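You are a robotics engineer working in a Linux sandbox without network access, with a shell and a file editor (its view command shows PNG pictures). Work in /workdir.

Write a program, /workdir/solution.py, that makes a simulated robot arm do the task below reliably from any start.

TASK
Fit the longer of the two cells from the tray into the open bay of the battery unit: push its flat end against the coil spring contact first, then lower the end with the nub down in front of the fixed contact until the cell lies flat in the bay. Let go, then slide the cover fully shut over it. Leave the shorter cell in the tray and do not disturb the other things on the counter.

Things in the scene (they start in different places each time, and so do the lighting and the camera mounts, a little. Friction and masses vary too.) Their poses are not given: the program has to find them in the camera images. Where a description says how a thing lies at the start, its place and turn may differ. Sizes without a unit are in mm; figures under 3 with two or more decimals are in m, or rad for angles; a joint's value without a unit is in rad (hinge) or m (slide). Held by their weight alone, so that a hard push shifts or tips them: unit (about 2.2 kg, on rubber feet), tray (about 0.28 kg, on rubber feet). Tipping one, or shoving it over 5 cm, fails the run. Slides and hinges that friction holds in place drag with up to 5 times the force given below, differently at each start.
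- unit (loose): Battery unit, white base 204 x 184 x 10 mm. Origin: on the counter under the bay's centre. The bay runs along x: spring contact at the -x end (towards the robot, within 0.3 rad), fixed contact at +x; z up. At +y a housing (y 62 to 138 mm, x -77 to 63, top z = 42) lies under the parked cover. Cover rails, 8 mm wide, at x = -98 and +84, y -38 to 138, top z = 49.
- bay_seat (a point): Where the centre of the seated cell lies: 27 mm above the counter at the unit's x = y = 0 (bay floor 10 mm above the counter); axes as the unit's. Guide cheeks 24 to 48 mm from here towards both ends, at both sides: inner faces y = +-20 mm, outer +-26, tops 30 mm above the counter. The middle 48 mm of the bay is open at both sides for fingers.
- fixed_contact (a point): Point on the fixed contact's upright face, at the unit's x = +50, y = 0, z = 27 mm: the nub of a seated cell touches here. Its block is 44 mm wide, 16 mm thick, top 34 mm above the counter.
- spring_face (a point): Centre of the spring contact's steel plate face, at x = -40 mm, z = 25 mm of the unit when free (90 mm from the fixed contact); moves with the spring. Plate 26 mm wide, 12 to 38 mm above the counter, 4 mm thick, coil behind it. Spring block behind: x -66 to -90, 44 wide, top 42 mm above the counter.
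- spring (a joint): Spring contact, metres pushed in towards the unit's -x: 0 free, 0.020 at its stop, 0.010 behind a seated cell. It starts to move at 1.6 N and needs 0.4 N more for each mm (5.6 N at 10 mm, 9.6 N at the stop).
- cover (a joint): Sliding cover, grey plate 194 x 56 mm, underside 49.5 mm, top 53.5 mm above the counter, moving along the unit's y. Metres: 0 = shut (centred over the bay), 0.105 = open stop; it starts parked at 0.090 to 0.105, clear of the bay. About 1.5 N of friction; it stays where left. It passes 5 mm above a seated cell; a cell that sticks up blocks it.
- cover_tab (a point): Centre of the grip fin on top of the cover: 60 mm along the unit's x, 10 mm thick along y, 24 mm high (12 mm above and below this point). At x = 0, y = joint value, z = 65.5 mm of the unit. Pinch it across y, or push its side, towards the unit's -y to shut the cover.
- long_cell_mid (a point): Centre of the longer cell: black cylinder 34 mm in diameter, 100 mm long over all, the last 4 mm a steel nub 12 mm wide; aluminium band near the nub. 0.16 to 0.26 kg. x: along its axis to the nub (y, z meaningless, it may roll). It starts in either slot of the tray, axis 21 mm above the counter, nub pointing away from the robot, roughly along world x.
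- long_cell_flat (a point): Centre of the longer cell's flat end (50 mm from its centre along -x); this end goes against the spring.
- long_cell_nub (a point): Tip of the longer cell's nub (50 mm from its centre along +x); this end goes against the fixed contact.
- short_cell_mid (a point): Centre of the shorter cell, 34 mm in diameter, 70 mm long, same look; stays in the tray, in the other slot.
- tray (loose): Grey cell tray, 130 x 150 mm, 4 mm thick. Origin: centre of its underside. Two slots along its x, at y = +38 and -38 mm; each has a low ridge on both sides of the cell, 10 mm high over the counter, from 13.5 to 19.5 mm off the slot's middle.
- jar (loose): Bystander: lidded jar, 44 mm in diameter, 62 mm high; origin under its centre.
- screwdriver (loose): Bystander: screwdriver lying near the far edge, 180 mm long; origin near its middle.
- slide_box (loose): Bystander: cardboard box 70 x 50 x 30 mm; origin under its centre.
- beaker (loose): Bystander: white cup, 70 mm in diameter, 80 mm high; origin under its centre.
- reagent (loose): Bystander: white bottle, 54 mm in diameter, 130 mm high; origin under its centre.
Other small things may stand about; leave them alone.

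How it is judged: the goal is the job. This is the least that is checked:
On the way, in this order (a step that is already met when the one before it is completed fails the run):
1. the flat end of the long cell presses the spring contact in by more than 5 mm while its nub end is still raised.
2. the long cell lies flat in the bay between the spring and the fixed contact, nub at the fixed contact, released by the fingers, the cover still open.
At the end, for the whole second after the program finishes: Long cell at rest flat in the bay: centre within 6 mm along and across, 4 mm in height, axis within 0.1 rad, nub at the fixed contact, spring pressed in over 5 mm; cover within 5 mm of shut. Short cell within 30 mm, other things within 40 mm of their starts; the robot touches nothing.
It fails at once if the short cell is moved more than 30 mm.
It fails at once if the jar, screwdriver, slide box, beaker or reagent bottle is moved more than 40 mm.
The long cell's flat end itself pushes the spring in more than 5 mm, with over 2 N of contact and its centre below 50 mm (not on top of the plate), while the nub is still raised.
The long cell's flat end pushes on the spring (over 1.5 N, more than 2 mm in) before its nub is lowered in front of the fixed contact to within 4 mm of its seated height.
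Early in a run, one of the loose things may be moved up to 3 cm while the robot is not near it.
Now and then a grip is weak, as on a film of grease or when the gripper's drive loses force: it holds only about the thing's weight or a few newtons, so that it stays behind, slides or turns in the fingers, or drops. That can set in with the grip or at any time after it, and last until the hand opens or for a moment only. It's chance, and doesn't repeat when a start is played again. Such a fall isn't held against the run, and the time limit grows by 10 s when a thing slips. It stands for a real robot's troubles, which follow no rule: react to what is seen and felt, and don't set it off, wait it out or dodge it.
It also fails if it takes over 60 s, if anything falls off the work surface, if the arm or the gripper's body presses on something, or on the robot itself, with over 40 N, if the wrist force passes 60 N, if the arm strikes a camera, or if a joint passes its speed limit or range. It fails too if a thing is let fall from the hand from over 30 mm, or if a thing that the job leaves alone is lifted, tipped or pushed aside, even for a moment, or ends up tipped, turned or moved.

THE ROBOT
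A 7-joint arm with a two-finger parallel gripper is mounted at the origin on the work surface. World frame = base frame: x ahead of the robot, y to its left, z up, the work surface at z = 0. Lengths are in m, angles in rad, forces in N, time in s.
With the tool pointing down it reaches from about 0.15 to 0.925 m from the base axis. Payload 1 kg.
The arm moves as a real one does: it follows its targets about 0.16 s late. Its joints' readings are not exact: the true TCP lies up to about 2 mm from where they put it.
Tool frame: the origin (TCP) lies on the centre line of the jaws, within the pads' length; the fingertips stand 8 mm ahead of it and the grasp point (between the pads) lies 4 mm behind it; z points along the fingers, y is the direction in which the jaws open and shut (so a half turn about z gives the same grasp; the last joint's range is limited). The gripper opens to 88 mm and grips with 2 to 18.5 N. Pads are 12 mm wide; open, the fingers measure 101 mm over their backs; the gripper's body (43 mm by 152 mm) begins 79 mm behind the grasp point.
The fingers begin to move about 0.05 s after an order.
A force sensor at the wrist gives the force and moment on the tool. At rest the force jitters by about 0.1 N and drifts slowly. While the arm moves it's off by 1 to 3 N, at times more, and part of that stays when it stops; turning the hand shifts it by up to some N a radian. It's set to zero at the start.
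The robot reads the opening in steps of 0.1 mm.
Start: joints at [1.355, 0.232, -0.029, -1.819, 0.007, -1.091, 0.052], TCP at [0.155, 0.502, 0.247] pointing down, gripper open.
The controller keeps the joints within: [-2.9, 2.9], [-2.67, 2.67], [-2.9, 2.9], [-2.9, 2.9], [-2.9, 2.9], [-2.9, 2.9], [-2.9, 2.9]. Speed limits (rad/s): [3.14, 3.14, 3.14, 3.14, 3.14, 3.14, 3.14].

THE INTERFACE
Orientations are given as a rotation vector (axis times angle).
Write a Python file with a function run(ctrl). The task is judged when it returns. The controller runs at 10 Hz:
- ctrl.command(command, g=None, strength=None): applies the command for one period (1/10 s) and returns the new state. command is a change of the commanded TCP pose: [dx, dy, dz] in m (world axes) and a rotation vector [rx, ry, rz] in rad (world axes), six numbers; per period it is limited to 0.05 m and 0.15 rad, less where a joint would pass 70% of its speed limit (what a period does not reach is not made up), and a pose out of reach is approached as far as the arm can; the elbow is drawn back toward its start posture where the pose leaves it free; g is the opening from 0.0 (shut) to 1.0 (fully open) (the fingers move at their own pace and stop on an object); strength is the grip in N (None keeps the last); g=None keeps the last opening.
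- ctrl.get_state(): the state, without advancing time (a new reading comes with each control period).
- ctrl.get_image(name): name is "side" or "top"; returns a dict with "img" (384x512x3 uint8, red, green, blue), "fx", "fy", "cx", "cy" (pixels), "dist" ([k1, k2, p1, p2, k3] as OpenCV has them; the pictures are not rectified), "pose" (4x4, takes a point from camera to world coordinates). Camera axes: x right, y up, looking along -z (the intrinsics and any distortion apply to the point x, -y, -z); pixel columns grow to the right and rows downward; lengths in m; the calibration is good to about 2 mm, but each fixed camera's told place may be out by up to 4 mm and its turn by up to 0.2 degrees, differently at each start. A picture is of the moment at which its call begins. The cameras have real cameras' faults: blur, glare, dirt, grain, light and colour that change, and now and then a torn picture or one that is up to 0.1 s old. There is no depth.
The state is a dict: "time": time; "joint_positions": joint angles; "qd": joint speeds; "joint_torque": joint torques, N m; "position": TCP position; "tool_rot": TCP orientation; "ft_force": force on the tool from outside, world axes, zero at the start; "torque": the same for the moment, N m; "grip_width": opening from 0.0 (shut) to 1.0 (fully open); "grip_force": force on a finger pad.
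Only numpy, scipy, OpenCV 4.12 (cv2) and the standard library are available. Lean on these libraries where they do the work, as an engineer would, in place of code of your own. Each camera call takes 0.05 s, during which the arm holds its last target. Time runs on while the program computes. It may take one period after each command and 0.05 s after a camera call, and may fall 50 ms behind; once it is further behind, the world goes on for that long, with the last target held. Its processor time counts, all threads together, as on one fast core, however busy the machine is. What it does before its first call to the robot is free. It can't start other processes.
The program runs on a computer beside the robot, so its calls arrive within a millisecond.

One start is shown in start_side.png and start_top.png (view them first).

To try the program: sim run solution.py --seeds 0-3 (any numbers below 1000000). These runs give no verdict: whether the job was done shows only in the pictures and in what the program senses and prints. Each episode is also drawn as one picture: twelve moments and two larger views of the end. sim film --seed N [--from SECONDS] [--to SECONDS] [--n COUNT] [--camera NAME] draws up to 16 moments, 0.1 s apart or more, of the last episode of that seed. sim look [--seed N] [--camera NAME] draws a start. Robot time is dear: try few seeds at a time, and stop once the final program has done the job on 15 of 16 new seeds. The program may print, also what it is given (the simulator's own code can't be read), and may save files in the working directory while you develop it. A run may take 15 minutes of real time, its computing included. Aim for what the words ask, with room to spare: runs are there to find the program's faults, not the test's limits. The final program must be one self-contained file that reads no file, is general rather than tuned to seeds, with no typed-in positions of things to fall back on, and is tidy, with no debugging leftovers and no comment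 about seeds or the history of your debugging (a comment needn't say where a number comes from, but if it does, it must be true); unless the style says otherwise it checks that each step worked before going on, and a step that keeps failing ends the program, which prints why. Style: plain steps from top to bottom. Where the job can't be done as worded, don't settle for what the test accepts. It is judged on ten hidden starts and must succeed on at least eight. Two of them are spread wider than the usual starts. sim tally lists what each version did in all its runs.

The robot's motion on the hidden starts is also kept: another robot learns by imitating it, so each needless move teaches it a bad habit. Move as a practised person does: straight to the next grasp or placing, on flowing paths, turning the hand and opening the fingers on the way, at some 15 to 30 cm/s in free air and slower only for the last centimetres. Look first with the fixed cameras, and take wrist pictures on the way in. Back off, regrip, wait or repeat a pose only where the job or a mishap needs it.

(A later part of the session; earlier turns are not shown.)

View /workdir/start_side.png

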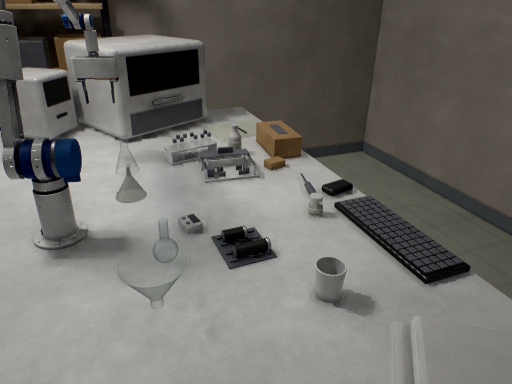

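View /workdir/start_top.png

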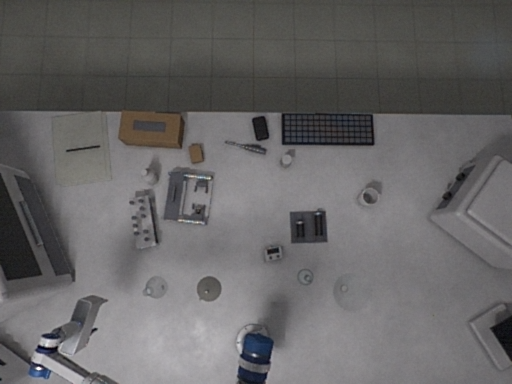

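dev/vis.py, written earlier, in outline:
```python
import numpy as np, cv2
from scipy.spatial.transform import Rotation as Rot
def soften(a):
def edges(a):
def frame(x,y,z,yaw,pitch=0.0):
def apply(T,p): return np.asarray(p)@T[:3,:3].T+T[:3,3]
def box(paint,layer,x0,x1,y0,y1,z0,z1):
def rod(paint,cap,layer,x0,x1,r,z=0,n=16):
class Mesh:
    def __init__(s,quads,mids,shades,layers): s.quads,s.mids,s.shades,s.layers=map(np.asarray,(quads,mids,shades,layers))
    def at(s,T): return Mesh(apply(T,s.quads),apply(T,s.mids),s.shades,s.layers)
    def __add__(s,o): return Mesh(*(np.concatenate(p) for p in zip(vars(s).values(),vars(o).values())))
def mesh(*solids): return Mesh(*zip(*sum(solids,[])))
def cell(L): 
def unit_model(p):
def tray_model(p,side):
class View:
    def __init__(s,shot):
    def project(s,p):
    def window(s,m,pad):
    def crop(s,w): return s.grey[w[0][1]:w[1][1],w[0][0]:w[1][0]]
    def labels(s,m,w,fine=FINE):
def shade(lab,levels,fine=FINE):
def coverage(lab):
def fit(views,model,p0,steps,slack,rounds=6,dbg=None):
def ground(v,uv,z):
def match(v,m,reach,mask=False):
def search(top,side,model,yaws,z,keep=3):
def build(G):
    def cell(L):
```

```bash
cd /workdir/dev; cat > m1.py <<'E'

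import pickle
def sub(m,keep): return Mesh(*(a[keep] for a in vars(m).values()))
BAY=sub(UNIT,np.isin(UNIT.shades//4*4,[FIRST[n] for n in ('block','steel','band')]))
BAY.shades[BAY.shades//4*4!=FIRST['block']]=FIRST['flat']
bay=lambda p:BAY.at(frame(p[0],p[1],0,p[2]))
FLIP=np.diag([1,-1,-1.])
LOG=[];IM=[]
class Arm:
    def __init__(s,ctrl):
        s.ctrl=ctrl; s.state=ctrl.get_state(); s.R=Rot.from_rotvec(s.state['tool_rot']).as_matrix()
        s.sent=s.pose; s.trail=[s.sent]*4; s.g=None; s.n=18.5; s.tag=''
    @property
    def pose(s):
        x=Rot.from_rotvec(s.state['tool_rot']).as_matrix()[:,0]
        return np.r_[s.state['position'],np.arctan2(x[1],x[0]),np.arcsin(x[2])]
    def step(s,p):
        s.trail=s.trail[1:]+[np.array(p)]; q=np.mean(s.trail,0); R=frame(*q)[:3,:3]@FLIP
        s.state=s.ctrl.command(np.r_[q[:3]-s.sent[:3],Rot.from_matrix(R@s.R.T).as_rotvec()],s.g,s.n); s.sent,s.R=q,R
        LOG.append((s.tag,q,s.state))
    def move(s,p,v):
        a=s.trail[-1]; p=np.array(p); n=int(np.ceil(max(np.linalg.norm((p-a)[:3])/v,np.abs(p-a)[3:].max()/.9,.01)*10))
        for i in range(n):
            s.step(a+(p-a)*(i+1)/n)
            if np.linalg.norm(s.state['ft_force'])>16 and v<.06: print('force',s.tag); s.trail=[s.pose]*4; return
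    def rest(s,n=6):
        for _ in range(n): s.step(s.trail[-1])
def run(ctrl):
    A=Arm(ctrl)
    def snap(): IM.append((A.tag,ctrl.get_state(),ctrl.get_image('top'),ctrl.get_image('side')))
    snap(); T,S=View(IM[0][2]),View(IM[0][3])
    p0=search(T,S,lambda x,y,a:unit_model([x,y,a,.098]),np.arange(-.48,.5,.12),.03)[0][3:]
    b=[fit([v],bay,nudge(v,bay,p0,6),[.002,.002,.02],[.05,.05,.3],6)[0] for v in (T,S)]
    u=[fit([v],unit_model,np.r_[p,.098],[.002,.002,.02,.002],[.05,.05,.3,.01],8)[0] for v,p in zip((T,S),b)]
    p0=search(T,S,lambda x,y,a:tray_model([x,y,a,0,0],1),np.arange(-1.05,1.1,.15),.01,2)[0][3:]
    R={k:[fit([v],lambda p:tray_model(p,k),nudge(v,lambda p:tray_model(p,k),[*p0,0,0]),[.002,.002,.02,.002,.002],[.05,.05,.3,.02,.02],10) for v in (T,S)] for k in (1,-1)}
    k=max(R,key=lambda k:sum(r[1][0,1] for r in R[k])); r=[x[0] for x in R[k]]
    print(u,r,k,ctrl.get_state()['time'])
    def fuse(a):
        d=a[1]-a[0]; h=np.array([.94,-.34]); n=np.array([.34,.94]); p=(a[0]+a[1])/2; p[:2]=a[0][:2]+.5*h*(h@d[:2])+.15*n*(n@d[:2]); return p
    U,Rr=fuse(u),fuse(r)
    c=apply(frame(Rr[0],Rr[1],0,Rr[2]),[Rr[3],k*.038,.021]); F=frame(U[0],U[1],0,U[2])
    def hand(xf,zf,th,y=0): return np.r_[apply(F@frame(xf*MM,y*MM,zf*MM,0,th),[.05,0,.001]),U[2],th]
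    def at(x,y,z): return np.r_[apply(F,np.array([x,y,z])*MM),U[2],0]
    try:
        A.g=.66; A.tag='go'; g=np.r_[c[:2],.1,Rr[2],0]; a=A.trail[-1]
        A.move(a+(g-a)*.7+[0,0,.03,0,0],.28); snap(); A.move(g,.28); A.rest(); snap()
        A.tag='down'; g[2]=.022; A.move(g,.1); A.rest(); snap()
        A.tag='close'
        for w in np.arange(56,30,-2): A.g=w/88; A.rest(1)
        A.g=0; A.rest(4); snap()
        A.tag='lift'; g[2]=.09; A.move(g,.12); A.rest(); snap()
        A.tag='carry'; A.move(hand(-28,65,.3),.25); A.rest(); snap()
        A.tag='lower'; A.move(hand(-28,29.5,.3),.03); A.rest(); snap()
        A.tag='push'; A.move(hand(-53,29.5,.3),.015); A.rest(); snap()
        A.tag='level'; A.move(hand(-54.5,29.5,0.03),.012); A.move(hand(-53,24,0),.005); A.rest(); snap()
        A.tag='open'; A.g=.6; A.rest(); A.tag='up'; A.move(at(0,0,100),.15); A.g=0; A.move(at(0,130,100),.2); A.move(at(0,130,68),.1); A.rest(); snap()
        A.tag='cover'; A.move(at(0,25,68),.059); A.move(at(0,2,68),.015); A.rest(); snap()
        A.tag='off'; A.move(at(0,25,75),.1); A.move(at(0,40,140),.2); A.rest(); snap()
    finally:
        pickle.dump((LOG,IM,u,r,k,U,Rr),open('/workdir/data/m_%d.pkl'%(T.eye[0]*1e7),'wb'))
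E
cat vis.py m1.py > e1.py; cd ..; sim run dev/e1.py --seeds 1-2; cat > dev/show.py <<'E'
import pickle,sys,numpy as np
from vis import *
np.set_printoptions(precision=1,suppress=True,linewidth=200,floatmode='fixed')
LOG,IM,u,r,k,U,Rr=pickle.load(open(sys.argv[1],'rb'))
for tag,q,s in LOG:
    P=Rr if tag in('go','down','close','lift') else U
    F=np.linalg.inv(frame(P[0],P[1],0,P[2]))
    print('%.1f'%s['time'],tag,apply(F,s['position'])*1e3,F[:3,:3]@(q[:3]-s['position'])*1e3,F[:3,:3]@s['ft_force'],F[:3,:3]@s['torque']*10,'%.1f %.1f'%(s['grip_width']*88,s['grip_force']))
E
cd dev; python3 show.py ../data/m_3731099.pkl; ls ../pics
```

```text
seed 1: ran (27.71 s, 0.31 s of it while the program computed)
  peaks (forces smoothed over 0.04 s; joint_speed as a share of its limit): {'wrist_N': 19.68, 'joint_speed': 0.21}
  printed:
    [array([0.62429443, 0.1237085 , 0.26913115, 0.09422595]), array([0.62611729, 0.10884951, 0.2707302 , 0.09423638])] [array([ 0.5924538 , -0.22656422, -0.19356134,  0.00072217, -0.00485938]), array([ 0.59353665, -0.24245288, -0.19266024,  0.00135932,  0.00595287])] 1 0.4083
    force level
    force level
    force cover
seed 2: ran (27.81 s, 0.31 s of it while the program computed)
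  peaks (forces smoothed over 0.04 s; joint_speed as a share of its limit): {'wrist_N': 11.6, 'joint_speed': 0.21}
  printed:
    [array([ 0.60798198,  0.03274787, -0.23600396,  0.10190425]), array([ 0.60484703,  0.04109511, -0.24138813,  0.10017661])] [array([ 0.5308993 , -0.1320231 , -0.20524231, -0.00173862, -0.00587464]), array([ 0.52795262, -0.12852571, -0.20120729, -0.00225183, -0.00593871])] -1 0.4083
seed 1 drawn, picture: /workdir/pics/film_26_1.png
seed 2 drawn, picture: /workdir/pics/film_26_2.png
2 run
0.5 go [-572.5  632.9  246.3] [ 4.8 -4.9 -1.0] [-0.1  0.5  0.5] [-0.0  0.1 -0.0] 83.9 0.0
0.6 go [-570.2  630.3  246.0] [ 12.1 -12.3  -2.5] [-0.5  0.9 -0.5] [ 0.2  0.1 -0.1] 67.8 0.0
0.7 go [-562.2  622.2  244.5] [ 18.4 -19.1  -3.5] [-0.2  0.4 -1.5] [0.2 0.2 0.1] 59.2 0.0
0.8 go [-549.2  609.3  242.3] [ 24.5 -26.0  -4.8] [-0.1  0.1  0.4] [0.2 0.2 0.1] 58.2 0.0
0.9 go [-532.0  592.0  239.4] [ 26.5 -28.5  -5.3] [-0.7  1.3 -1.1] [0.0 0.1 0.1] 58.1 0.0
1.0 go [-513.3  572.8  236.2] [ 26.8 -29.1  -5.5] [-0.7 -0.8  0.9] [-0.0  0.0 -0.1] 58.1 0.0
1.1 go [-494.3  553.1  232.8] [ 26.9 -29.3  -5.6] [-1.5  0.3 -0.7] [-0.1  0.1  0.2] 58.1 0.0
1.2 go [-475.2  533.4  229.4] [ 26.9 -29.4  -5.7] [ 0.0  0.5 -1.6] [0.1 0.1 0.0] 58.1 0.0
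1.3 go [-456.0  513.7  225.9] [ 26.9 -29.6  -5.6] [-1.1  0.4  1.9] [ 0.0 -0.1 -0.0] 58.1 0.0
1.4 go [-436.9  493.9  222.4] [ 26.9 -29.6  -5.6] [ 0.8  0.7 -0.3] [-0.0  0.1 -0.0] 58.1 0.0
1.5 go [-417.9  474.1  219.0] [ 27.0 -29.6  -5.6] [-0.6  0.3  0.4] [ 0.0 -0.0 -0.0] 58.1 0.0
1.6 go [-398.8  454.2  215.5] [ 27.1 -29.6  -5.5] [-2.2  2.5 -1.7] [ 0.0 -0.1  0.1] 58.1 0.0
1.7 go [-379.8  434.4  212.1] [ 27.2 -29.6  -5.5] [-1.2 -0.8 -1.0] [-0.0 -0.0  0.0] 58.1 0.0
1.8 go [-360.8  414.7  209.3] [ 27.3 -29.6  -6.2] [-1.4  1.3  1.4] [0.0 0.1 0.1] 58.1 0.0
1.9 go [-341.7  394.9  206.2] [ 27.3 -29.7  -6.5] [0.2 1.0 1.3] [-0.0  0.1  0.1] 58.1 0.0
2.0 go [-322.8  375.0  202.7] [ 27.5 -29.7  -6.5] [-0.2 -0.3 -0.6] [-0.0 -0.3  0.1] 58.1 0.0
2.1 go [-304.8  354.3  198.4] [ 28.7 -28.8  -5.6] [-1.6  0.5 -0.5] [-0.0  0.1 -0.2] 58.1 0.0
2.2 go [-286.0  334.5  194.9] [ 28.9 -28.8  -5.5] [ 0.4  2.1 -0.9] [ 0.0  0.1 -0.0] 58.1 0.0
2.3 go [-267.0  314.8  191.5] [ 29.1 -29.0  -5.6] [0.8 0.4 1.3] [0.1 0.1 0.1] 58.1 0.0
2.4 go [-248.0  295.1  188.1] [ 29.2 -29.1  -5.7] [-0.1 -1.0  0.9] [-0.1  0.1  0.2] 58.1 0.0
2.5 go [-229.0  275.4  184.7] [ 29.3 -29.2  -5.7] [-1.3  1.3  0.9] [-0.1  0.1  0.1] 58.1 0.0
2.7 go [-202.3  246.6  179.6] [ 21.3 -19.7  -5.0] [-0.6 -1.2  0.6] [0.3 0.4 0.1] 58.1 0.0
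2.8 go [-189.2  233.6  176.9] [ 26.3 -25.6  -7.7] [-1.3 -0.2  1.5] [0.2 0.2 0.1] 58.1 0.0
2.9 go [-172.2  216.0  172.5] [ 27.0 -26.3  -9.8] [-1.2 -0.6 -0.2] [-0.1  0.2 -0.1] 58.1 0.0
3.0 go [-154.7  196.8  166.9] [ 26.7 -25.0 -11.5] [-2.3 -0.2 -0.3] [ 0.0  0.0 -0.0] 58.1 0.0
3.1 go [-137.5  178.7  160.2] [ 26.7 -24.7 -12.2] [-0.0 -1.1 -0.4] [ 0.1 -0.0 -0.0] 58.1 0.0
3.2 go [-120.3  160.8  153.0] [ 26.7 -24.7 -12.4] [ 0.7 -0.2 -2.7] [0.1 0.1 0.1] 58.1 0.0
3.3 go [-103.2  142.9  145.7] [ 26.8 -24.6 -12.5] [-1.7  1.0 -0.5] [-0.1  0.2  0.1] 58.1 0.0
3.4 go [-86.1 125.0 138.4] [ 26.9 -24.5 -12.6] [ 0.3 -0.4  0.4] [-0.0 -0.0 -0.1] 58.1 0.0
3.5 go [-68.6 107.1 131.1] [ 26.7 -24.5 -12.7] [-2.7 -0.4  0.5] [ 0.1 -0.1 -0.1] 58.1 0.0
3.6 go [-51.5  89.2 123.8] [ 26.7 -24.4 -12.7] [-0.9  0.1 -2.0] [ 0.1  0.0 -0.0] 58.1 0.0
3.7 go [-34.6  71.5 116.6] [ 22.7 -20.1 -11.1] [-1.0 -0.2 -0.5] [ 0.0 -0.0  0.1] 58.1 0.0
3.8 go [-20.5  56.3 110.2] [ 17.2 -13.8  -8.4] [-0.6 -0.5 -0.1] [-0.0  0.0 -0.0] 58.1 0.0
3.9 go [-10.2  45.3 105.5] [11.2 -7.3 -5.5] [-2.4 -0.4 -0.5] [-0.1  0.0 -0.0] 58.1 0.0
4.0 go [ -3.4  39.7 102.4] [ 4.5 -1.7 -2.4] [-1.6  0.3 -1.0] [-0.0 -0.0  0.0] 58.1 0.0
4.1 go [ -0.7  38.4 101.1] [ 1.8 -0.4 -1.1] [-0.7  0.4 -0.2] [-0.1  0.1  0.1] 58.1 0.0
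4.2 go [-0.1 38.6 99.9] [ 1.1 -0.6  0.1] [-0.9 -0.1 -0.3] [ 0.1  0.2 -0.1] 58.1 0.0
4.4 down [  1.6  38.8 100.2] [-0.6 -0.8 -2.6] [-1.5  0.0  0.5] [-0.0 -0.0  0.0] 58.1 0.0
4.5 down [ 2.0 38.7 98.9] [-0.9 -0.7 -6.2] [-1.1  0.1  0.1] [ 0.0  0.0 -0.2] 58.1 0.0
4.6 down [ 1.9 38.7 95.9] [ -0.8  -0.7 -10.5] [-0.7 -0.0  0.5] [0.1 0.0 0.1] 58.1 0.0
4.7 down [ 1.9 38.6 90.0] [ -0.8  -0.6 -14.3] [-0.2 -1.2 -0.1] [ 0.0  0.1 -0.1] 58.1 0.0
4.8 down [ 1.6 38.6 80.9] [ -0.5  -0.6 -15.0] [-1.1  0.1  0.5] [0.0 0.2 0.1] 58.1 0.0
4.9 down [ 1.3 38.5 70.9] [ -0.2  -0.5 -14.7] [-1.3 -0.2 -0.2] [ 0.0  0.2 -0.1] 58.1 0.0
5.0 down [ 1.1 38.5 60.9] [ -0.1  -0.5 -14.5] [-1.7 -0.2  0.5] [0.0 0.0 0.0] 58.1 0.0
5.1 down [ 1.2 38.4 51.1] [ -0.1  -0.4 -14.5] [-0.9  0.1  0.2] [ 0.0  0.1 -0.1] 58.1 0.0
5.2 down [ 1.1 38.5 41.5] [ -0.0  -0.5 -12.2] [-0.9  0.2 -0.1] [ 0.2  0.1 -0.2] 58.1 0.0
5.3 down [ 1.0 38.5 33.4] [ 0.1 -0.5 -8.9] [-1.6 -0.1 -0.0] [ 0.0  0.1 -0.2] 58.1 0.0
5.4 down [ 1.0 38.5 27.5] [ 0.1 -0.5 -5.5] [-1.4 -0.5 -0.7] [ 0.0  0.1 -0.0] 58.1 0.0
5.5 down [ 1.0 38.5 24.1] [ 0.0 -0.5 -2.1] [-1.0 -0.1  0.1] [-0.0  0.1  0.0] 58.1 0.0
5.6 down [ 1.1 38.5 22.8] [-0.1 -0.5 -0.8] [-1.3  0.1  0.1] [ 0.1  0.1 -0.2] 58.1 0.0
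5.7 down [ 1.0 38.5 21.9] [ 0.0 -0.5  0.1] [-1.3 -0.1 -0.3] [ 0.0  0.2 -0.1] 58.1 0.0
5.9 close [ 0.9 38.5 21.5] [ 0.2 -0.5  0.5] [-1.4  0.1 -0.1] [ 0.0  0.1 -0.1] 56.8 0.0
6.0 close [ 1.0 38.4 21.9] [ 0.0 -0.4  0.1] [-1.4 -0.0  0.1] [-0.0  0.3 -0.2] 54.8 0.0
6.1 close [ 1.1 38.5 22.1] [-0.1 -0.5 -0.1] [-1.4  0.1  0.2] [ 0.1  0.0 -0.2] 52.9 0.0
6.2 close [ 1.1 38.5 22.3] [-0.1 -0.5 -0.3] [-1.3 -0.0  0.3] [ 0.1  0.1 -0.2] 50.8 0.0
6.3 close [ 1.1 38.5 22.3] [-0.1 -0.5 -0.3] [-1.2 -0.1  0.3] [-0.1  0.1 -0.1] 48.9 0.0
6.4 close [ 1.2 38.3 22.4] [-0.1 -0.3 -0.4] [-1.5 -0.2  0.3] [-0.1  0.1 -0.1] 46.8 0.0
6.5 close [ 1.2 37.7 22.5] [-0.1  0.3 -0.5] [-0.8 -1.3 -0.1] [-1.8 -0.2  0.0] 44.8 0.5
6.6 close [ 1.2 36.8 22.6] [-0.1  1.2 -0.6] [-0.9 -2.0 -0.4] [-3.9 -0.5  0.2] 42.9 1.0
6.7 close [ 1.2 36.1 22.7] [-0.1  1.9 -0.7] [-1.2 -3.4  0.7] [-5.3 -0.4 -0.1] 40.8 1.5
6.8 close [ 1.1 36.0 22.8] [-0.1  2.0 -0.8] [-0.9 -2.6 -0.1] [-5.4 -0.2  0.1] 38.9 1.5
6.9 close [ 1.0 36.9 22.6] [ 0.0  1.1 -0.6] [-1.2 -2.9  0.1] [-5.1 -0.1  0.1] 36.8 1.4
7.0 close [ 1.0 37.6 22.5] [ 0.0  0.4 -0.5] [-1.0 -3.1  0.6] [-5.4  0.1 -0.1] 34.9 1.5
7.1 close [ 1.0 37.9 22.5] [-0.0  0.1 -0.5] [-1.2 -2.7  0.9] [-5.6  0.2 -0.1] 33.4 18.5
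7.2 close [ 1.1 38.0 22.5] [-0.0 -0.0 -0.5] [-1.2 -3.5  0.9] [-6.0  0.5 -0.1] 33.4 18.5
7.3 close [ 1.1 38.1 22.5] [-0.0 -0.1 -0.5] [-1.3 -3.2  1.4] [-6.1  0.6 -0.1] 33.4 18.5
7.4 close [ 1.1 38.1 22.5] [-0.0 -0.1 -0.5] [-1.4 -3.6  1.3] [-6.3  0.8 -0.2] 33.4 18.5
7.5 close [ 1.1 38.2 22.5] [-0.0 -0.2 -0.5] [-1.6 -3.7  1.5] [-6.5  0.6 -0.0] 33.4 18.5
7.7 lift [ 1.1 38.5 22.5] [-0.1 -0.5  2.3] [-1.1 -2.9 -0.2] [-5.5  0.6  0.1] 33.4 18.5
7.8 lift [ 0.8 40.1 23.6] [ 0.2 -2.1  6.9] [-1.2 -1.1 -1.0] [-2.6 -0.1  0.0] 33.3 18.5
7.9 lift [ 0.3 42.4 27.4] [ 0.8 -4.4 11.6] [-1.0 -0.1 -2.0] [ 0.1 -0.1 -0.0] 33.3 18.5
8.0 lift [-0.7 41.9 34.5] [ 1.8 -3.9 15.8] [-2.0  0.5 -1.9] [-0.1  0.1 -0.2] 33.3 18.5
8.1 lift [-0.1 40.5 45.1] [ 1.1 -2.5 16.6] [-1.2  0.3 -2.0] [-0.2 -0.0 -0.0] 33.3 18.5
8.2 lift [ 0.8 39.5 56.8] [ 0.3 -1.5 16.2] [-1.3  1.0 -3.4] [ 0.0  0.1 -0.0] 33.3 18.5
8.3 lift [ 1.1 39.0 68.1] [-0.1 -1.0 13.4] [-2.1  0.6 -1.5] [ 0.1  0.1 -0.1] 33.3 18.5
8.4 lift [ 1.3 38.8 77.6] [-0.3 -0.8  9.5] [-0.4 -0.0 -1.6] [ 0.1  0.0 -0.1] 33.3 18.5
8.5 lift [ 1.3 38.6 84.4] [-0.3 -0.6  5.6] [-0.9 -0.1 -2.0] [ 0.1  0.1 -0.0] 33.3 18.5
8.6 lift [ 1.3 38.5 88.4] [-0.2 -0.5  1.6] [-1.2  0.5 -2.3] [0.1 0.1 0.2] 33.3 18.5
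8.7 lift [ 1.1 38.5 89.7] [-0.1 -0.5  0.3] [-1.2 -0.2 -2.3] [ 0.1  0.1 -0.2] 33.3 18.5
8.8 lift [ 1.1 38.5 90.0] [-0.1 -0.5 -0.0] [-1.1  0.3 -2.2] [ 0.1  0.1 -0.1] 33.3 18.5
9.0 carry [-105.7 -295.1   90.5] [ 1.7  5.2 -0.7] [-1.5  0.6 -2.5] [ 0.4  0.4 -0.1] 33.3 18.5
9.1 carry [-104.2 -292.9   90.8] [ 5.0 14.4 -1.3] [-1.4 -0.6 -2.1] [-0.5  0.2 -0.1] 33.3 18.5
9.2 carry [-100.7 -283.8   90.2] [ 8.8 22.3 -1.3] [-0.9 -0.1 -1.0] [-0.2  0.3 -0.0] 33.3 18.5
9.3 carry [ -94.4 -268.5   89.6] [12.2 29.8 -1.4] [-0.6  0.1 -2.5] [-0.4  0.5  0.0] 33.3 18.5
9.4 carry [ -85.7 -248.0   88.9] [13.1 32.0 -1.4] [-1.2  1.3 -3.5] [ 0.3  0.4 -0.1] 33.3 18.5
9.5 carry [ -76.1 -225.5   88.3] [13.2 32.2 -1.5] [-1.6  0.4 -2.8] [ 0.3  0.5 -0.0] 33.3 18.5
9.6 carry [ -66.4 -202.7   87.7] [13.3 32.2 -1.6] [-1.7  1.1 -2.1] [ 0.3  0.7 -0.0] 33.3 18.5
9.7 carry [ -56.8 -179.9   87.0] [13.3 32.1 -1.6] [-0.5  0.6 -1.0] [0.1 0.8 0.1] 33.3 18.5
9.8 carry [ -47.2 -157.2   86.3] [13.4 32.1 -1.6] [-0.0 -1.1 -0.3] [ 0.3  0.9 -0.1] 33.3 18.5
9.9 carry [ -37.6 -134.4   85.6] [13.5 32.1 -1.6] [-1.1  0.3 -2.6] [ 0.1  1.1 -0.1] 33.3 18.5
10.0 carry [ -28.0 -111.7   84.9] [13.6 32.1 -1.6] [-0.5  0.4 -2.0] [0.3 1.2 0.0] 33.3 18.5
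10.1 carry [-18.4 -89.0  84.1] [13.6 32.1 -1.6] [-0.4  0.2 -1.2] [ 0.3  1.6 -0.1] 33.3 18.5
10.2 carry [ -8.8 -66.2  83.6] [13.7 32.1 -1.8] [-0.7 -0.5 -0.4] [ 0.3  1.8 -0.1] 33.3 18.5
10.3 carry [  0.8 -43.8  84.0] [11.4 26.8 -2.7] [ 0.7 -1.6 -1.9] [0.5 1.7 0.0] 33.3 18.5
10.4 carry [  9.0 -24.7  83.7] [ 8.0 19.0 -2.8] [-0.7 -0.0 -2.5] [0.4 1.9 0.0] 33.3 18.5
10.5 carry [ 14.5 -11.1  82.6] [ 5.0 11.1 -1.8] [-0.0 -0.8 -2.8] [0.5 2.0 0.2] 33.3 18.5
10.6 carry [17.4 -3.1 81.4] [ 2.0  3.1 -0.7] [-0.1  0.2 -2.9] [0.3 2.1 0.1] 33.3 18.5
10.7 carry [18.5  0.6 80.7] [ 1.0 -0.6  0.0] [-0.9  0.1 -2.0] [0.2 2.1 0.1] 33.3 18.5
10.8 carry [18.7  1.3 80.4] [ 0.8 -1.3  0.3] [-1.2  0.3 -2.5] [0.1 2.2 0.0] 33.3 18.5
11.0 lower [19.4  0.2 80.9] [ 0.0 -0.2 -0.9] [-1.0  0.1 -2.5] [0.0 2.1 0.0] 33.3 18.5
11.1 lower [19.6  0.2 80.5] [-0.2 -0.2 -2.0] [-0.7  0.3 -2.1] [ 0.1  2.2 -0.2] 33.3 18.5
11.2 lower [19.8  0.3 79.4] [-0.3 -0.3 -3.1] [-0.9  0.1 -1.9] [-0.0  2.2 -0.1] 33.3 18.5
11.3 lower [20.1  0.3 77.7] [-0.6 -0.3 -4.3] [-0.9  0.6 -2.2] [-0.0  2.2 -0.1] 33.3 18.5
11.4 lower [20.5  0.4 75.4] [-1.1 -0.4 -5.0] [-0.4  0.1 -3.1] [ 0.1  2.1 -0.0] 33.3 18.5
11.5 lower [21.0  0.4 72.8] [-1.5 -0.4 -5.4] [-0.6 -0.4 -2.6] [-0.0  2.1 -0.1] 33.3 18.5
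11.6 lower [20.6  0.4 69.6] [-1.1 -0.4 -5.1] [-1.4  0.3 -2.4] [ 0.1  2.1 -0.1] 33.3 18.5
11.7 lower [20.2  0.4 66.4] [-0.7 -0.4 -4.9] [-1.0 -0.3 -2.5] [0.1 2.0 0.1] 33.3 18.5
11.8 lower [20.8  0.5 63.9] [-1.4 -0.5 -5.3] [-0.0  0.4 -2.0] [ 0.2  0.2 -0.0] 33.3 18.5
11.9 lower [21.6  0.5 61.4] [-2.1 -0.5 -5.8] [ 0.9  0.4 -0.1] [-0.0 -1.7  0.2] 33.3 18.5
12.0 lower [22.5  0.5 59.4] [-3.0 -0.5 -6.8] [ 2.2 -0.6  2.1] [ 0.2 -3.7  0.0] 33.3 18.5
12.1 lower [22.8  0.6 56.9] [-3.4 -0.6 -7.2] [2.3 0.3 1.6] [ 0.3 -4.3  0.2] 33.4 18.5
12.2 lower [22.3  0.6 53.4] [-2.8 -0.6 -6.0] [2.9 0.7 2.4] [ 0.3 -5.3  0.3] 33.4 18.5
12.3 lower [21.7  0.6 50.3] [-2.2 -0.6 -4.4] [3.6 0.4 1.8] [ 0.5 -6.2  0.5] 33.4 18.5
12.4 lower [21.8  0.6 49.5] [-2.3 -0.6 -4.3] [-0.7  1.2 10.6] [ 1.9 -3.9  0.9] 33.4 18.5
12.5 lower [21.9  0.6 49.4] [-2.4 -0.6 -4.2] [-2.1  1.5 13.1] [ 2.2 -2.8  1.1] 33.4 18.5
12.6 lower [21.9  0.6 49.4] [-2.5 -0.6 -4.2] [-2.3  1.7 13.6] [ 2.4 -2.7  1.0] 33.4 18.5
12.7 lower [21.9  0.6 49.4] [-2.5 -0.6 -4.2] [-2.0  1.4 14.1] [ 2.3 -3.0  0.9] 33.4 18.5
12.9 push [21.9  0.6 49.4] [-2.8 -0.6 -4.2] [-1.6  1.5 13.4] [ 2.0 -4.1  0.9] 33.4 18.5
13.0 push [21.9  0.6 49.4] [-3.5 -0.6 -4.2] [-1.6  1.3 13.0] [ 2.2 -4.0  0.9] 33.4 18.5
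13.1 push [21.9  0.6 49.4] [-4.6 -0.6 -4.2] [-1.0  1.6 12.7] [ 1.9 -4.4  0.7] 33.4 18.5
13.2 push [21.9  0.6 49.4] [-6.1 -0.6 -4.1] [-0.5  1.5 14.5] [ 2.1 -6.4  0.8] 33.4 18.5
13.3 push [21.8  0.6 49.4] [-7.5 -0.6 -4.2] [ 2.7  1.1 11.3] [ 1.6 -9.8  0.5] 33.4 18.5
13.4 push [21.6  0.6 49.5] [-8.7 -0.6 -4.3] [4.8 0.5 8.6] [  1.0 -12.8   0.6] 33.4 18.5
13.5 push [20.4  0.7 49.5] [-9.1 -0.7 -4.2] [5.3 0.8 8.6] [  0.8 -13.0   1.0] 33.4 18.5
13.6 push [17.3  0.7 47.8] [-7.4 -0.7 -2.6] [6.6 0.3 6.3] [  0.7 -14.1   0.5] 33.4 18.5
13.7 push [16.3  0.7 47.9] [-7.9 -0.7 -2.7] [6.3 0.3 4.3] [  0.6 -13.0   0.6] 33.4 18.5
13.8 push [15.0  0.8 47.9] [-8.1 -0.8 -2.7] [ 7.1 -0.0  3.7] [  0.3 -13.2   0.7] 33.4 18.5
13.9 push [13.8  0.8 48.0] [-8.3 -0.8 -2.7] [7.4 0.2 3.8] [  0.2 -13.9   0.8] 33.4 18.5
14.0 push [12.5  0.8 48.0] [-8.5 -0.8 -2.8] [7.6 0.1 3.5] [  0.2 -14.3   0.8] 33.4 18.5
14.1 push [11.3  0.8 48.1] [-8.7 -0.8 -2.9] [7.9 0.1 3.7] [  0.1 -14.9   0.9] 33.4 18.5
14.2 push [10.0  0.8 48.2] [-8.9 -0.8 -2.9] [8.1 0.2 3.8] [  0.0 -15.3   0.9] 33.4 18.5
14.3 push [ 8.8  0.9 48.3] [-9.1 -0.9 -3.0] [8.5 0.2 3.3] [ -0.3 -15.6   0.9] 33.4 18.5
14.4 push [ 7.5  0.9 48.3] [-9.3 -0.9 -3.1] [8.5 0.5 2.9] [ -0.4 -16.3   1.1] 33.4 18.5
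14.5 push [ 6.2  0.9 48.4] [-9.6 -0.9 -3.2] [9.0 0.7 2.4] [ -0.3 -16.5   1.0] 33.4 18.5
14.6 push [ 5.1  1.0 48.6] [-9.6 -1.0 -3.3] [9.4 0.4 2.8] [ -0.3 -17.4   1.1] 33.4 18.5
14.7 push [ 4.6  1.0 48.9] [-9.8 -1.0 -3.7] [10.6  0.2  2.2] [ -0.6 -19.3   1.4] 33.4 18.5
14.8 push [ 4.4  1.1 49.3] [-9.9 -1.1 -4.0] [11.4 -0.1  1.7] [ -0.7 -20.4   1.3] 33.4 18.5
14.9 push [ 4.3  1.1 49.5] [-9.8 -1.1 -4.2] [11.6  0.1  1.9] [ -0.9 -21.2   1.5] 33.4 18.5
15.0 push [ 3.6  1.2 49.1] [-9.1 -1.2 -3.9] [10.2 -0.2  2.2] [ -0.3 -19.0   1.4] 33.4 18.5
15.1 push [ 3.2  1.2 49.0] [-8.7 -1.2 -3.7] [10.5  0.0  2.2] [ -0.3 -19.3   1.4] 33.4 18.5
15.3 level [ 3.2  1.3 49.0] [-8.7 -1.3 -4.1] [11.0  0.2  2.3] [ -0.3 -20.2   1.3] 33.4 18.5
15.4 level [ 3.0  1.3 49.3] [-8.5 -1.3 -4.9] [11.7 -0.2  1.8] [ -0.6 -21.1   1.5] 33.4 18.5
15.5 level [ 2.2  1.4 49.0] [-7.6 -1.4 -5.4] [10.4  0.6  1.7] [  0.1 -18.6   1.3] 33.4 18.5
15.6 level [ 1.9  1.4 48.3] [-7.3 -1.4 -5.8] [9.6 0.4 2.9] [  0.5 -18.7   1.0] 33.4 18.5
15.7 level [ 2.2  1.4 47.8] [-7.5 -1.4 -6.5] [6.7 1.1 7.6] [  1.6 -17.0   1.3] 33.4 18.5
15.8 level [ 2.4  1.4 47.8] [-7.5 -1.4 -7.5] [ 4.7  1.7 12.2] [  2.4 -14.5   1.4] 33.4 18.5
15.9 level [ 2.9  1.3 47.7] [-8.0 -1.3 -8.5] [ 3.3  2.0 15.5] [  3.0 -13.9   1.2] 33.4 18.5
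16.0 level [ 3.6  1.3 47.6] [-8.6 -1.3 -9.6] [ 2.0  1.5 19.2] [  3.7 -13.1   1.1] 33.4 18.5
16.1 level [ 5.1  1.3 47.7] [-1.5 -0.0 -0.1] [ 2.4  1.0 13.6] [  3.0 -12.4   0.7] 33.4 18.5
16.2 level [ 6.3  1.4 47.8] [-2.8 -0.1 -0.5] [4.6 0.8 4.4] [  1.5 -12.3   0.7] 33.4 18.5
16.3 level [ 6.5  1.4 47.9] [-3.0 -0.2 -0.9] [5.2 0.7 2.7] [  0.8 -12.2   0.6] 33.4 18.5
16.4 level [ 6.6  1.4 47.9] [-3.3 -0.2 -1.4] [5.2 0.5 2.6] [  0.9 -12.3   0.9] 33.4 18.5
16.5 level [ 6.5  1.5 47.9] [-3.4 -0.3 -1.9] [ 6.8  0.1 -0.5] [  0.3 -14.3   0.8] 33.4 18.5
16.6 level [ 6.6  1.5 47.9] [-3.6 -0.3 -2.4] [6.2 0.4 1.6] [  0.6 -13.7   0.7] 33.4 18.5
16.7 level [ 6.6  1.5 47.9] [-3.7 -0.3 -2.8] [5.4 0.8 3.1] [  1.0 -12.9   0.8] 33.4 18.5
16.8 level [ 6.6  1.5 47.8] [-3.9 -0.4 -3.2] [4.5 0.9 5.0] [  1.1 -12.3   0.9] 33.4 18.5
16.9 level [ 6.6  1.5 47.8] [-4.0 -0.4 -3.7] [3.8 0.7 6.4] [  1.4 -11.6   0.8] 33.4 18.5
17.0 level [ 6.9  1.5 47.8] [-4.4 -0.4 -4.1] [3.7 0.9 7.6] [  1.7 -11.7   0.7] 33.4 18.5
17.1 level [ 7.0  1.4 47.8] [-4.7 -0.4 -4.6] [3.2 1.0 9.0] [  1.9 -11.5   1.0] 33.4 18.5
17.2 level [ 7.2  1.4 47.7] [-5.0 -0.5 -5.0] [ 2.8  1.8 10.1] [  2.2 -11.0   0.7] 33.4 18.5
17.3 level [ 7.3  1.4 47.7] [-5.3 -0.5 -5.5] [ 2.9  1.5 11.0] [  2.6 -10.9   1.2] 33.4 18.5
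17.4 level [ 7.3  1.4 47.6] [-5.4 -0.5 -5.9] [ 1.8  1.8 12.7] [  3.2 -10.1   0.8] 33.4 18.5
17.5 level [ 7.4  1.4 47.6] [-5.6 -0.5 -6.3] [ 1.9  1.9 13.5] [ 3.5 -9.9  0.6] 33.4 18.5
17.6 level [ 7.7  1.4 47.6] [-6.1 -0.5 -6.8] [ 1.3  2.4 15.1] [ 3.6 -9.8  1.0] 33.4 18.5
17.7 level [ 7.9  1.3 47.5] [-6.4 -0.5 -7.2] [ 1.4  2.7 16.1] [ 4.4 -9.4  0.7] 33.4 18.5
17.8 level [ 8.2  1.3 47.6] [-0.3  0.0 -0.1] [ 2.6  2.2 11.9] [  3.5 -10.2   0.7] 33.4 18.5
17.9 level [ 9.0  1.3 47.7] [-1.1  0.0 -0.2] [3.8 1.9 6.1] [  3.2 -10.4   0.5] 33.4 18.5
18.0 level [ 9.5  1.3 47.8] [-1.6  0.0 -0.2] [4.0 1.9 3.7] [  2.9 -10.6   0.5] 33.4 18.5
18.1 level [ 9.6  1.3 47.8] [-1.7  0.0 -0.2] [4.4 1.2 3.3] [  1.7 -10.5   0.4] 33.4 18.5
18.2 level [ 9.6  1.4 47.8] [-1.8 -0.0 -0.2] [4.2 1.0 2.4] [  1.2 -10.7   0.2] 33.4 18.5
18.3 level [ 9.6  1.4 47.8] [-1.8 -0.0 -0.2] [4.2 0.7 2.8] [  1.5 -10.7   0.3] 33.4 18.5
18.5 open [ 6.8  1.2 46.5] [1.1 0.1 1.1] [-1.2  0.1 -0.0] [-0.2  0.5 -0.1] 37.4 0.0
18.6 open [ 3.3  1.4 44.6] [ 4.6 -0.0  3.0] [-0.7  0.5 -0.4] [ 0.1  0.7 -0.0] 50.1 0.0
18.7 open [ 3.3  1.5 44.5] [ 4.6 -0.1  3.0] [-0.7 -0.2 -0.1] [-0.0  0.5 -0.1] 52.5 0.0
18.8 open [ 3.4  1.7 44.7] [ 4.4 -0.4  2.8] [-0.5  0.0 -0.2] [0.1 0.7 0.0] 52.8 0.0
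18.9 open [ 3.6  1.8 45.1] [ 4.3 -0.4  2.4] [-0.6 -0.2 -0.3] [ 0.0  0.6 -0.3] 52.8 0.0
19.0 open [ 3.7  1.8 45.4] [ 4.2 -0.4  2.1] [-0.8 -0.1  0.0] [-0.0  0.5 -0.2] 52.8 0.0
19.1 up [ 3.7  1.8 45.8] [ 3.7 -0.5  5.1] [-1.2 -0.2 -0.5] [-0.1  0.6 -0.1] 52.8 0.0
19.2 up [ 4.2  1.7 48.5] [ 2.2 -0.6  8.8] [-1.2 -0.2 -0.2] [0.0 0.6 0.0] 52.8 0.0
19.3 up [ 4.7  1.6 54.4] [ 0.2 -0.7 12.8] [-0.4 -0.5 -0.4] [ 0.1  0.4 -0.0] 52.8 0.0
19.4 up [ 3.6  1.4 62.8] [-0.7 -0.9 17.5] [-0.8 -0.7 -0.3] [ 0.1  0.5 -0.0] 52.8 0.0
19.5 up [ 2.5  1.4 73.8] [-1.0  3.5 16.3] [-0.4  0.6  0.0] [0.1 0.3 0.1] 48.8 0.0
19.6 up [ 1.6  2.9 84.5] [-1.1 11.2 12.2] [-1.3 -0.2  0.2] [-0.1  0.3  0.1] 32.6 0.0
19.7 up [ 0.6  9.2 92.5] [-0.6 18.7  7.5] [-1.7 -1.0  0.7] [-0.1  0.2 -0.1] 14.2 0.0
19.8 up [ 0.1 20.7 97.4] [-0.1 25.8  2.6] [ 0.4 -1.9  0.1] [-0.1  0.2  0.1] 2.0 0.0
19.9 up [ 0.0 37.5 99.3] [-0.0 27.5  0.7] [-0.4  0.2  0.1] [ 0.0  0.0 -0.1] 0.4 0.0
20.0 up [-0.1 56.5 99.7] [ 0.1 27.0  0.3] [-1.3 -0.2  0.1] [ 0.0  0.1 -0.1] 0.4 0.0
20.1 up [  0.1  75.6 100.2] [-0.1 26.5 -0.2] [-1.3  0.9 -0.4] [-0.0  0.0 -0.1] 0.4 0.0
20.2 up [  0.3  94.1 100.9] [-0.3 21.9 -2.9] [-0.8  1.7  0.7] [ 0.3  0.2 -0.0] 0.4 0.0
20.3 up [  0.4 109.8 100.2] [-0.4 15.6 -6.2] [-1.0  0.2 -0.5] [ 0.2  0.2 -0.0] 0.4 0.0
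20.4 up [  0.4 120.9  96.6] [-0.4  9.1 -8.6] [-1.0  0.7 -0.4] [0.2 0.2 0.1] 0.4 0.0
20.5 up [  1.1 127.5  91.5] [ -1.1   2.5 -11.5] [0.0 0.5 0.4] [0.2 0.1 0.1] 0.4 0.0
20.6 up [  1.6 129.8  84.7] [ -1.6   0.2 -10.7] [-1.5 -0.8 -0.2] [0.1 0.1 0.0] 0.4 0.0
20.7 up [  0.9 130.0  77.7] [-0.9 -0.0 -7.7] [-0.3 -0.0  0.2] [ 0.1  0.0 -0.0] 0.4 0.0
20.8 up [  0.5 130.0  72.7] [-0.5  0.0 -4.7] [-1.2 -0.1  0.0] [-0.1 -0.0 -0.1] 0.4 0.0
20.9 up [  0.4 130.1  69.8] [-0.4 -0.1 -1.8] [-1.3 -0.3 -0.4] [-0.0  0.1  0.1] 0.4 0.0
21.0 up [  0.4 130.2  68.8] [-0.4 -0.2 -0.8] [-0.7  0.4 -0.0] [-0.0  0.1  0.0] 0.4 0.0
21.1 up [  0.5 130.4  68.7] [-0.5 -0.4 -0.7] [-0.8  0.0 -0.0] [-0.0 -0.0 -0.0] 0.4 0.0
21.3 cover [  0.4 130.5  68.6] [-0.4 -1.9 -0.6] [-0.7 -0.1  0.1] [ 0.1 -0.1  0.1] 0.4 0.0
21.4 cover [  0.3 130.4  68.4] [-0.3 -4.8 -0.4] [-0.6  0.1 -0.0] [ 0.1 -0.0  0.1] 0.4 0.0
21.5 cover [  0.2 128.6  68.2] [-0.2 -7.3 -0.2] [-1.0  0.3 -0.5] [ 0.1  0.0 -0.1] 0.4 0.0
21.6 cover [  0.1 124.7  67.8] [-0.1 -9.3  0.2] [-1.4 -0.0  0.4] [-0.0 -0.0 -0.0] 0.4 0.0
21.7 cover [ -0.0 119.6  67.3] [  0.0 -10.0   0.7] [-1.0  0.3  0.9] [-0.1 -0.0  0.1] 0.4 0.0
21.8 cover [ -0.0 113.7  67.1] [ 0.0 -9.9  0.9] [-0.7  0.3  0.9] [ 0.1 -0.1 -0.1] 0.4 0.0
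21.9 cover [  0.1 107.2  67.6] [-0.1 -9.3  0.4] [-1.8 -0.3  0.1] [ 0.0  0.0 -0.0] 0.4 0.0
22.0 cover [  0.3 101.0  68.0] [-0.3 -9.0  0.0] [-0.6  0.4 -0.6] [ 0.0 -0.0  0.1] 0.4 0.0
22.1 cover [ 0.3 95.1 68.2] [-0.3 -8.9 -0.2] [-0.0  0.8 -0.2] [ 0.0 -0.0  0.0] 0.4 0.0
22.2 cover [ 0.3 89.3 68.3] [-0.3 -8.9 -0.3] [-0.2  0.2 -0.0] [0.1 0.2 0.0] 0.4 0.0
22.3 cover [ 0.4 86.3 68.3] [ -0.4 -11.7  -0.3] [-1.1  5.9  0.2] [10.2  1.4  0.1] 0.4 3.0
22.4 cover [ 0.3 82.9 68.3] [ -0.3 -14.1  -0.3] [-1.5  6.3  0.4] [10.6  1.4 -0.1] 0.4 3.1
22.5 cover [ 0.2 77.6 68.3] [ -0.2 -14.7  -0.3] [-1.8  5.7  1.2] [10.4  1.3 -0.1] 0.4 3.1
22.6 cover [ 0.2 72.1 68.3] [ -0.2 -15.0  -0.3] [-1.2  6.2  1.5] [10.4  1.8  0.1] 0.4 3.1
22.7 cover [ 0.1 66.4 68.3] [ -0.1 -15.2  -0.3] [-2.2  5.8  1.3] [10.4  2.1 -0.3] 0.4 3.1
22.8 cover [ 0.1 61.9 68.3] [ -0.1 -16.5  -0.3] [-2.1  8.2  2.1] [13.2  3.0 -0.2] 0.4 3.9
22.9 cover [ 0.0 56.3 68.3] [ -0.0 -16.7  -0.3] [-2.1  7.6  2.3] [12.4  3.5 -0.4] 0.4 3.7
23.0 cover [ 0.0 50.3 68.3] [ -0.0 -16.5  -0.3] [-2.6  6.9  3.1] [11.4  4.0 -0.2] 0.4 3.4
23.1 cover [-0.0 44.3 68.3] [  0.0 -15.3  -0.3] [-3.4  7.1  1.5] [10.6  4.3 -0.1] 0.4 3.2
23.2 cover [-0.1 39.1 68.3] [  0.1 -13.7  -0.3] [-2.0  6.3  2.3] [10.4  3.6 -0.3] 0.4 3.1
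23.3 cover [-0.2 36.1 68.3] [  0.2 -13.2  -0.3] [-2.7  9.1  3.8] [15.6  3.6 -0.2] 0.4 4.7
23.4 cover [-0.2 34.0 68.3] [  0.2 -12.6  -0.3] [-2.8  9.9  4.3] [16.5  3.4 -0.2] 0.4 4.9
23.5 cover [-0.2 32.6 68.3] [  0.2 -12.7  -0.3] [-2.3 10.0  4.4] [16.7  3.4 -0.2] 0.4 5.1
23.6 cover [-0.2 31.4 68.3] [  0.2 -12.8  -0.3] [-2.6 10.3  4.3] [17.1  3.4 -0.2] 0.4 5.1
23.7 cover [-0.3 30.2 68.3] [  0.3 -13.1  -0.3] [-2.4 10.3  3.9] [17.3  3.4 -0.3] 0.4 5.2
23.8 cover [-0.3 29.0 68.3] [  0.3 -13.4  -0.3] [-2.6 10.2  4.0] [17.8  3.4 -0.2] 0.4 5.3
23.9 cover [-0.3 27.8 68.3] [  0.3 -13.6  -0.3] [-2.7 10.8  3.8] [18.1  3.4 -0.2] 0.4 5.4
24.0 cover [-0.3 26.6 68.3] [  0.3 -13.8  -0.3] [-2.4 11.3  3.7] [18.2  3.3 -0.2] 0.4 5.4
24.1 cover [-0.3 25.4 68.3] [  0.3 -14.1  -0.3] [-2.6 11.3  3.3] [19.0  3.3 -0.3] 0.4 5.6
24.2 cover [-0.3 25.1 68.3] [  0.3 -15.2  -0.3] [-3.2 12.4  4.2] [20.9  3.9 -0.3] 0.4 6.2
24.3 cover [-0.3 24.9 68.3] [  0.3 -16.5  -0.3] [-3.3 13.4  4.7] [22.5  4.6 -0.3] 0.4 6.7
24.4 cover [-0.3 24.8 68.3] [  0.3 -17.8  -0.3] [-3.8 14.5  5.1] [24.3  5.5 -0.4] 0.4 7.2
24.5 cover [-0.3 24.6 68.3] [  0.3 -19.0  -0.3] [-3.6 14.7  5.3] [24.6  5.6 -0.4] 0.4 7.3
24.6 cover [-0.0 23.0 68.4] [-0.2  1.6 -0.1] [-1.6 10.0  1.8] [17.1  2.1 -0.2] 0.4 5.2
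24.7 cover [-0.1 23.2 68.5] [-0.2  1.3 -0.1] [-0.6  2.5 -1.6] [ 3.6 -0.1 -0.2] 0.4 1.0
24.8 cover [-0.1 23.3 68.6] [-0.2  1.3 -0.2] [ 0.0  1.8 -1.4] [ 3.0 -0.4 -0.0] 0.4 0.7
24.9 cover [-0.1 23.3 68.6] [-0.2  1.3 -0.3] [-0.4  1.6 -1.5] [ 2.6 -0.6 -0.1] 0.4 0.7
25.0 cover [-0.1 23.3 68.7] [-0.2  1.3 -0.3] [-0.1  1.1 -1.1] [ 2.1 -0.4  0.0] 0.4 0.6
25.1 cover [-0.1 23.4 68.7] [-0.2  1.2 -0.4] [-0.4  1.0 -0.7] [ 1.6 -0.3 -0.0] 0.4 0.4
25.3 off [-0.1 23.5 68.7] [-0.1  1.2  1.3] [-0.4  0.1  0.0] [ 0.2 -0.0 -0.0] 0.4 0.1
25.4 off [-0.7 23.7 69.6] [0.6 2.0 6.2] [-0.5 -0.0 -0.1] [-0.1 -0.1  0.1] 0.4 0.0
25.5 off [-1.1 24.9 73.6] [ 1.0  2.8 11.9] [-0.3  0.4 -1.3] [ 0.0  0.1 -0.0] 0.4 0.0
25.6 off [-0.6 26.9 82.1] [ 0.6  3.8 17.3] [-0.3  0.3 -0.1] [ 0.1 -0.0 -0.1] 0.4 0.0
25.7 off [-0.1 29.6 94.3] [ 0.1  4.7 21.3] [-0.2 -1.2 -0.7] [-0.1  0.0  0.0] 0.4 0.0
25.8 off [  0.5  32.9 109.1] [-0.5  4.3 18.7] [-1.1  0.9 -0.2] [0.2 0.1 0.1] 0.4 0.0
25.9 off [  0.8  35.7 122.6] [-0.8  3.4 13.4] [ 0.0  0.4 -0.0] [0.2 0.1 0.1] 0.4 0.0
26.0 off [  0.8  37.6 132.3] [-0.8  2.4  7.7] [-0.7  0.3  0.6] [0.1 0.0 0.0] 0.4 0.0
26.1 off [  0.6  38.7 137.8] [-0.6  1.3  2.2] [-0.3  0.1  0.1] [ 0.1  0.2 -0.1] 0.4 0.0
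26.2 off [  0.3  39.1 139.7] [-0.3  0.9  0.3] [-0.2  0.3 -0.2] [0.1 0.2 0.0] 0.4 0.0
26.3 off [  0.1  39.7 139.9] [-0.1  0.3  0.1] [-0.5  0.1 -0.3] [0.1 0.0 0.0] 0.4 0.0
film_26_1.png
film_26_2.png
look_1.png
```

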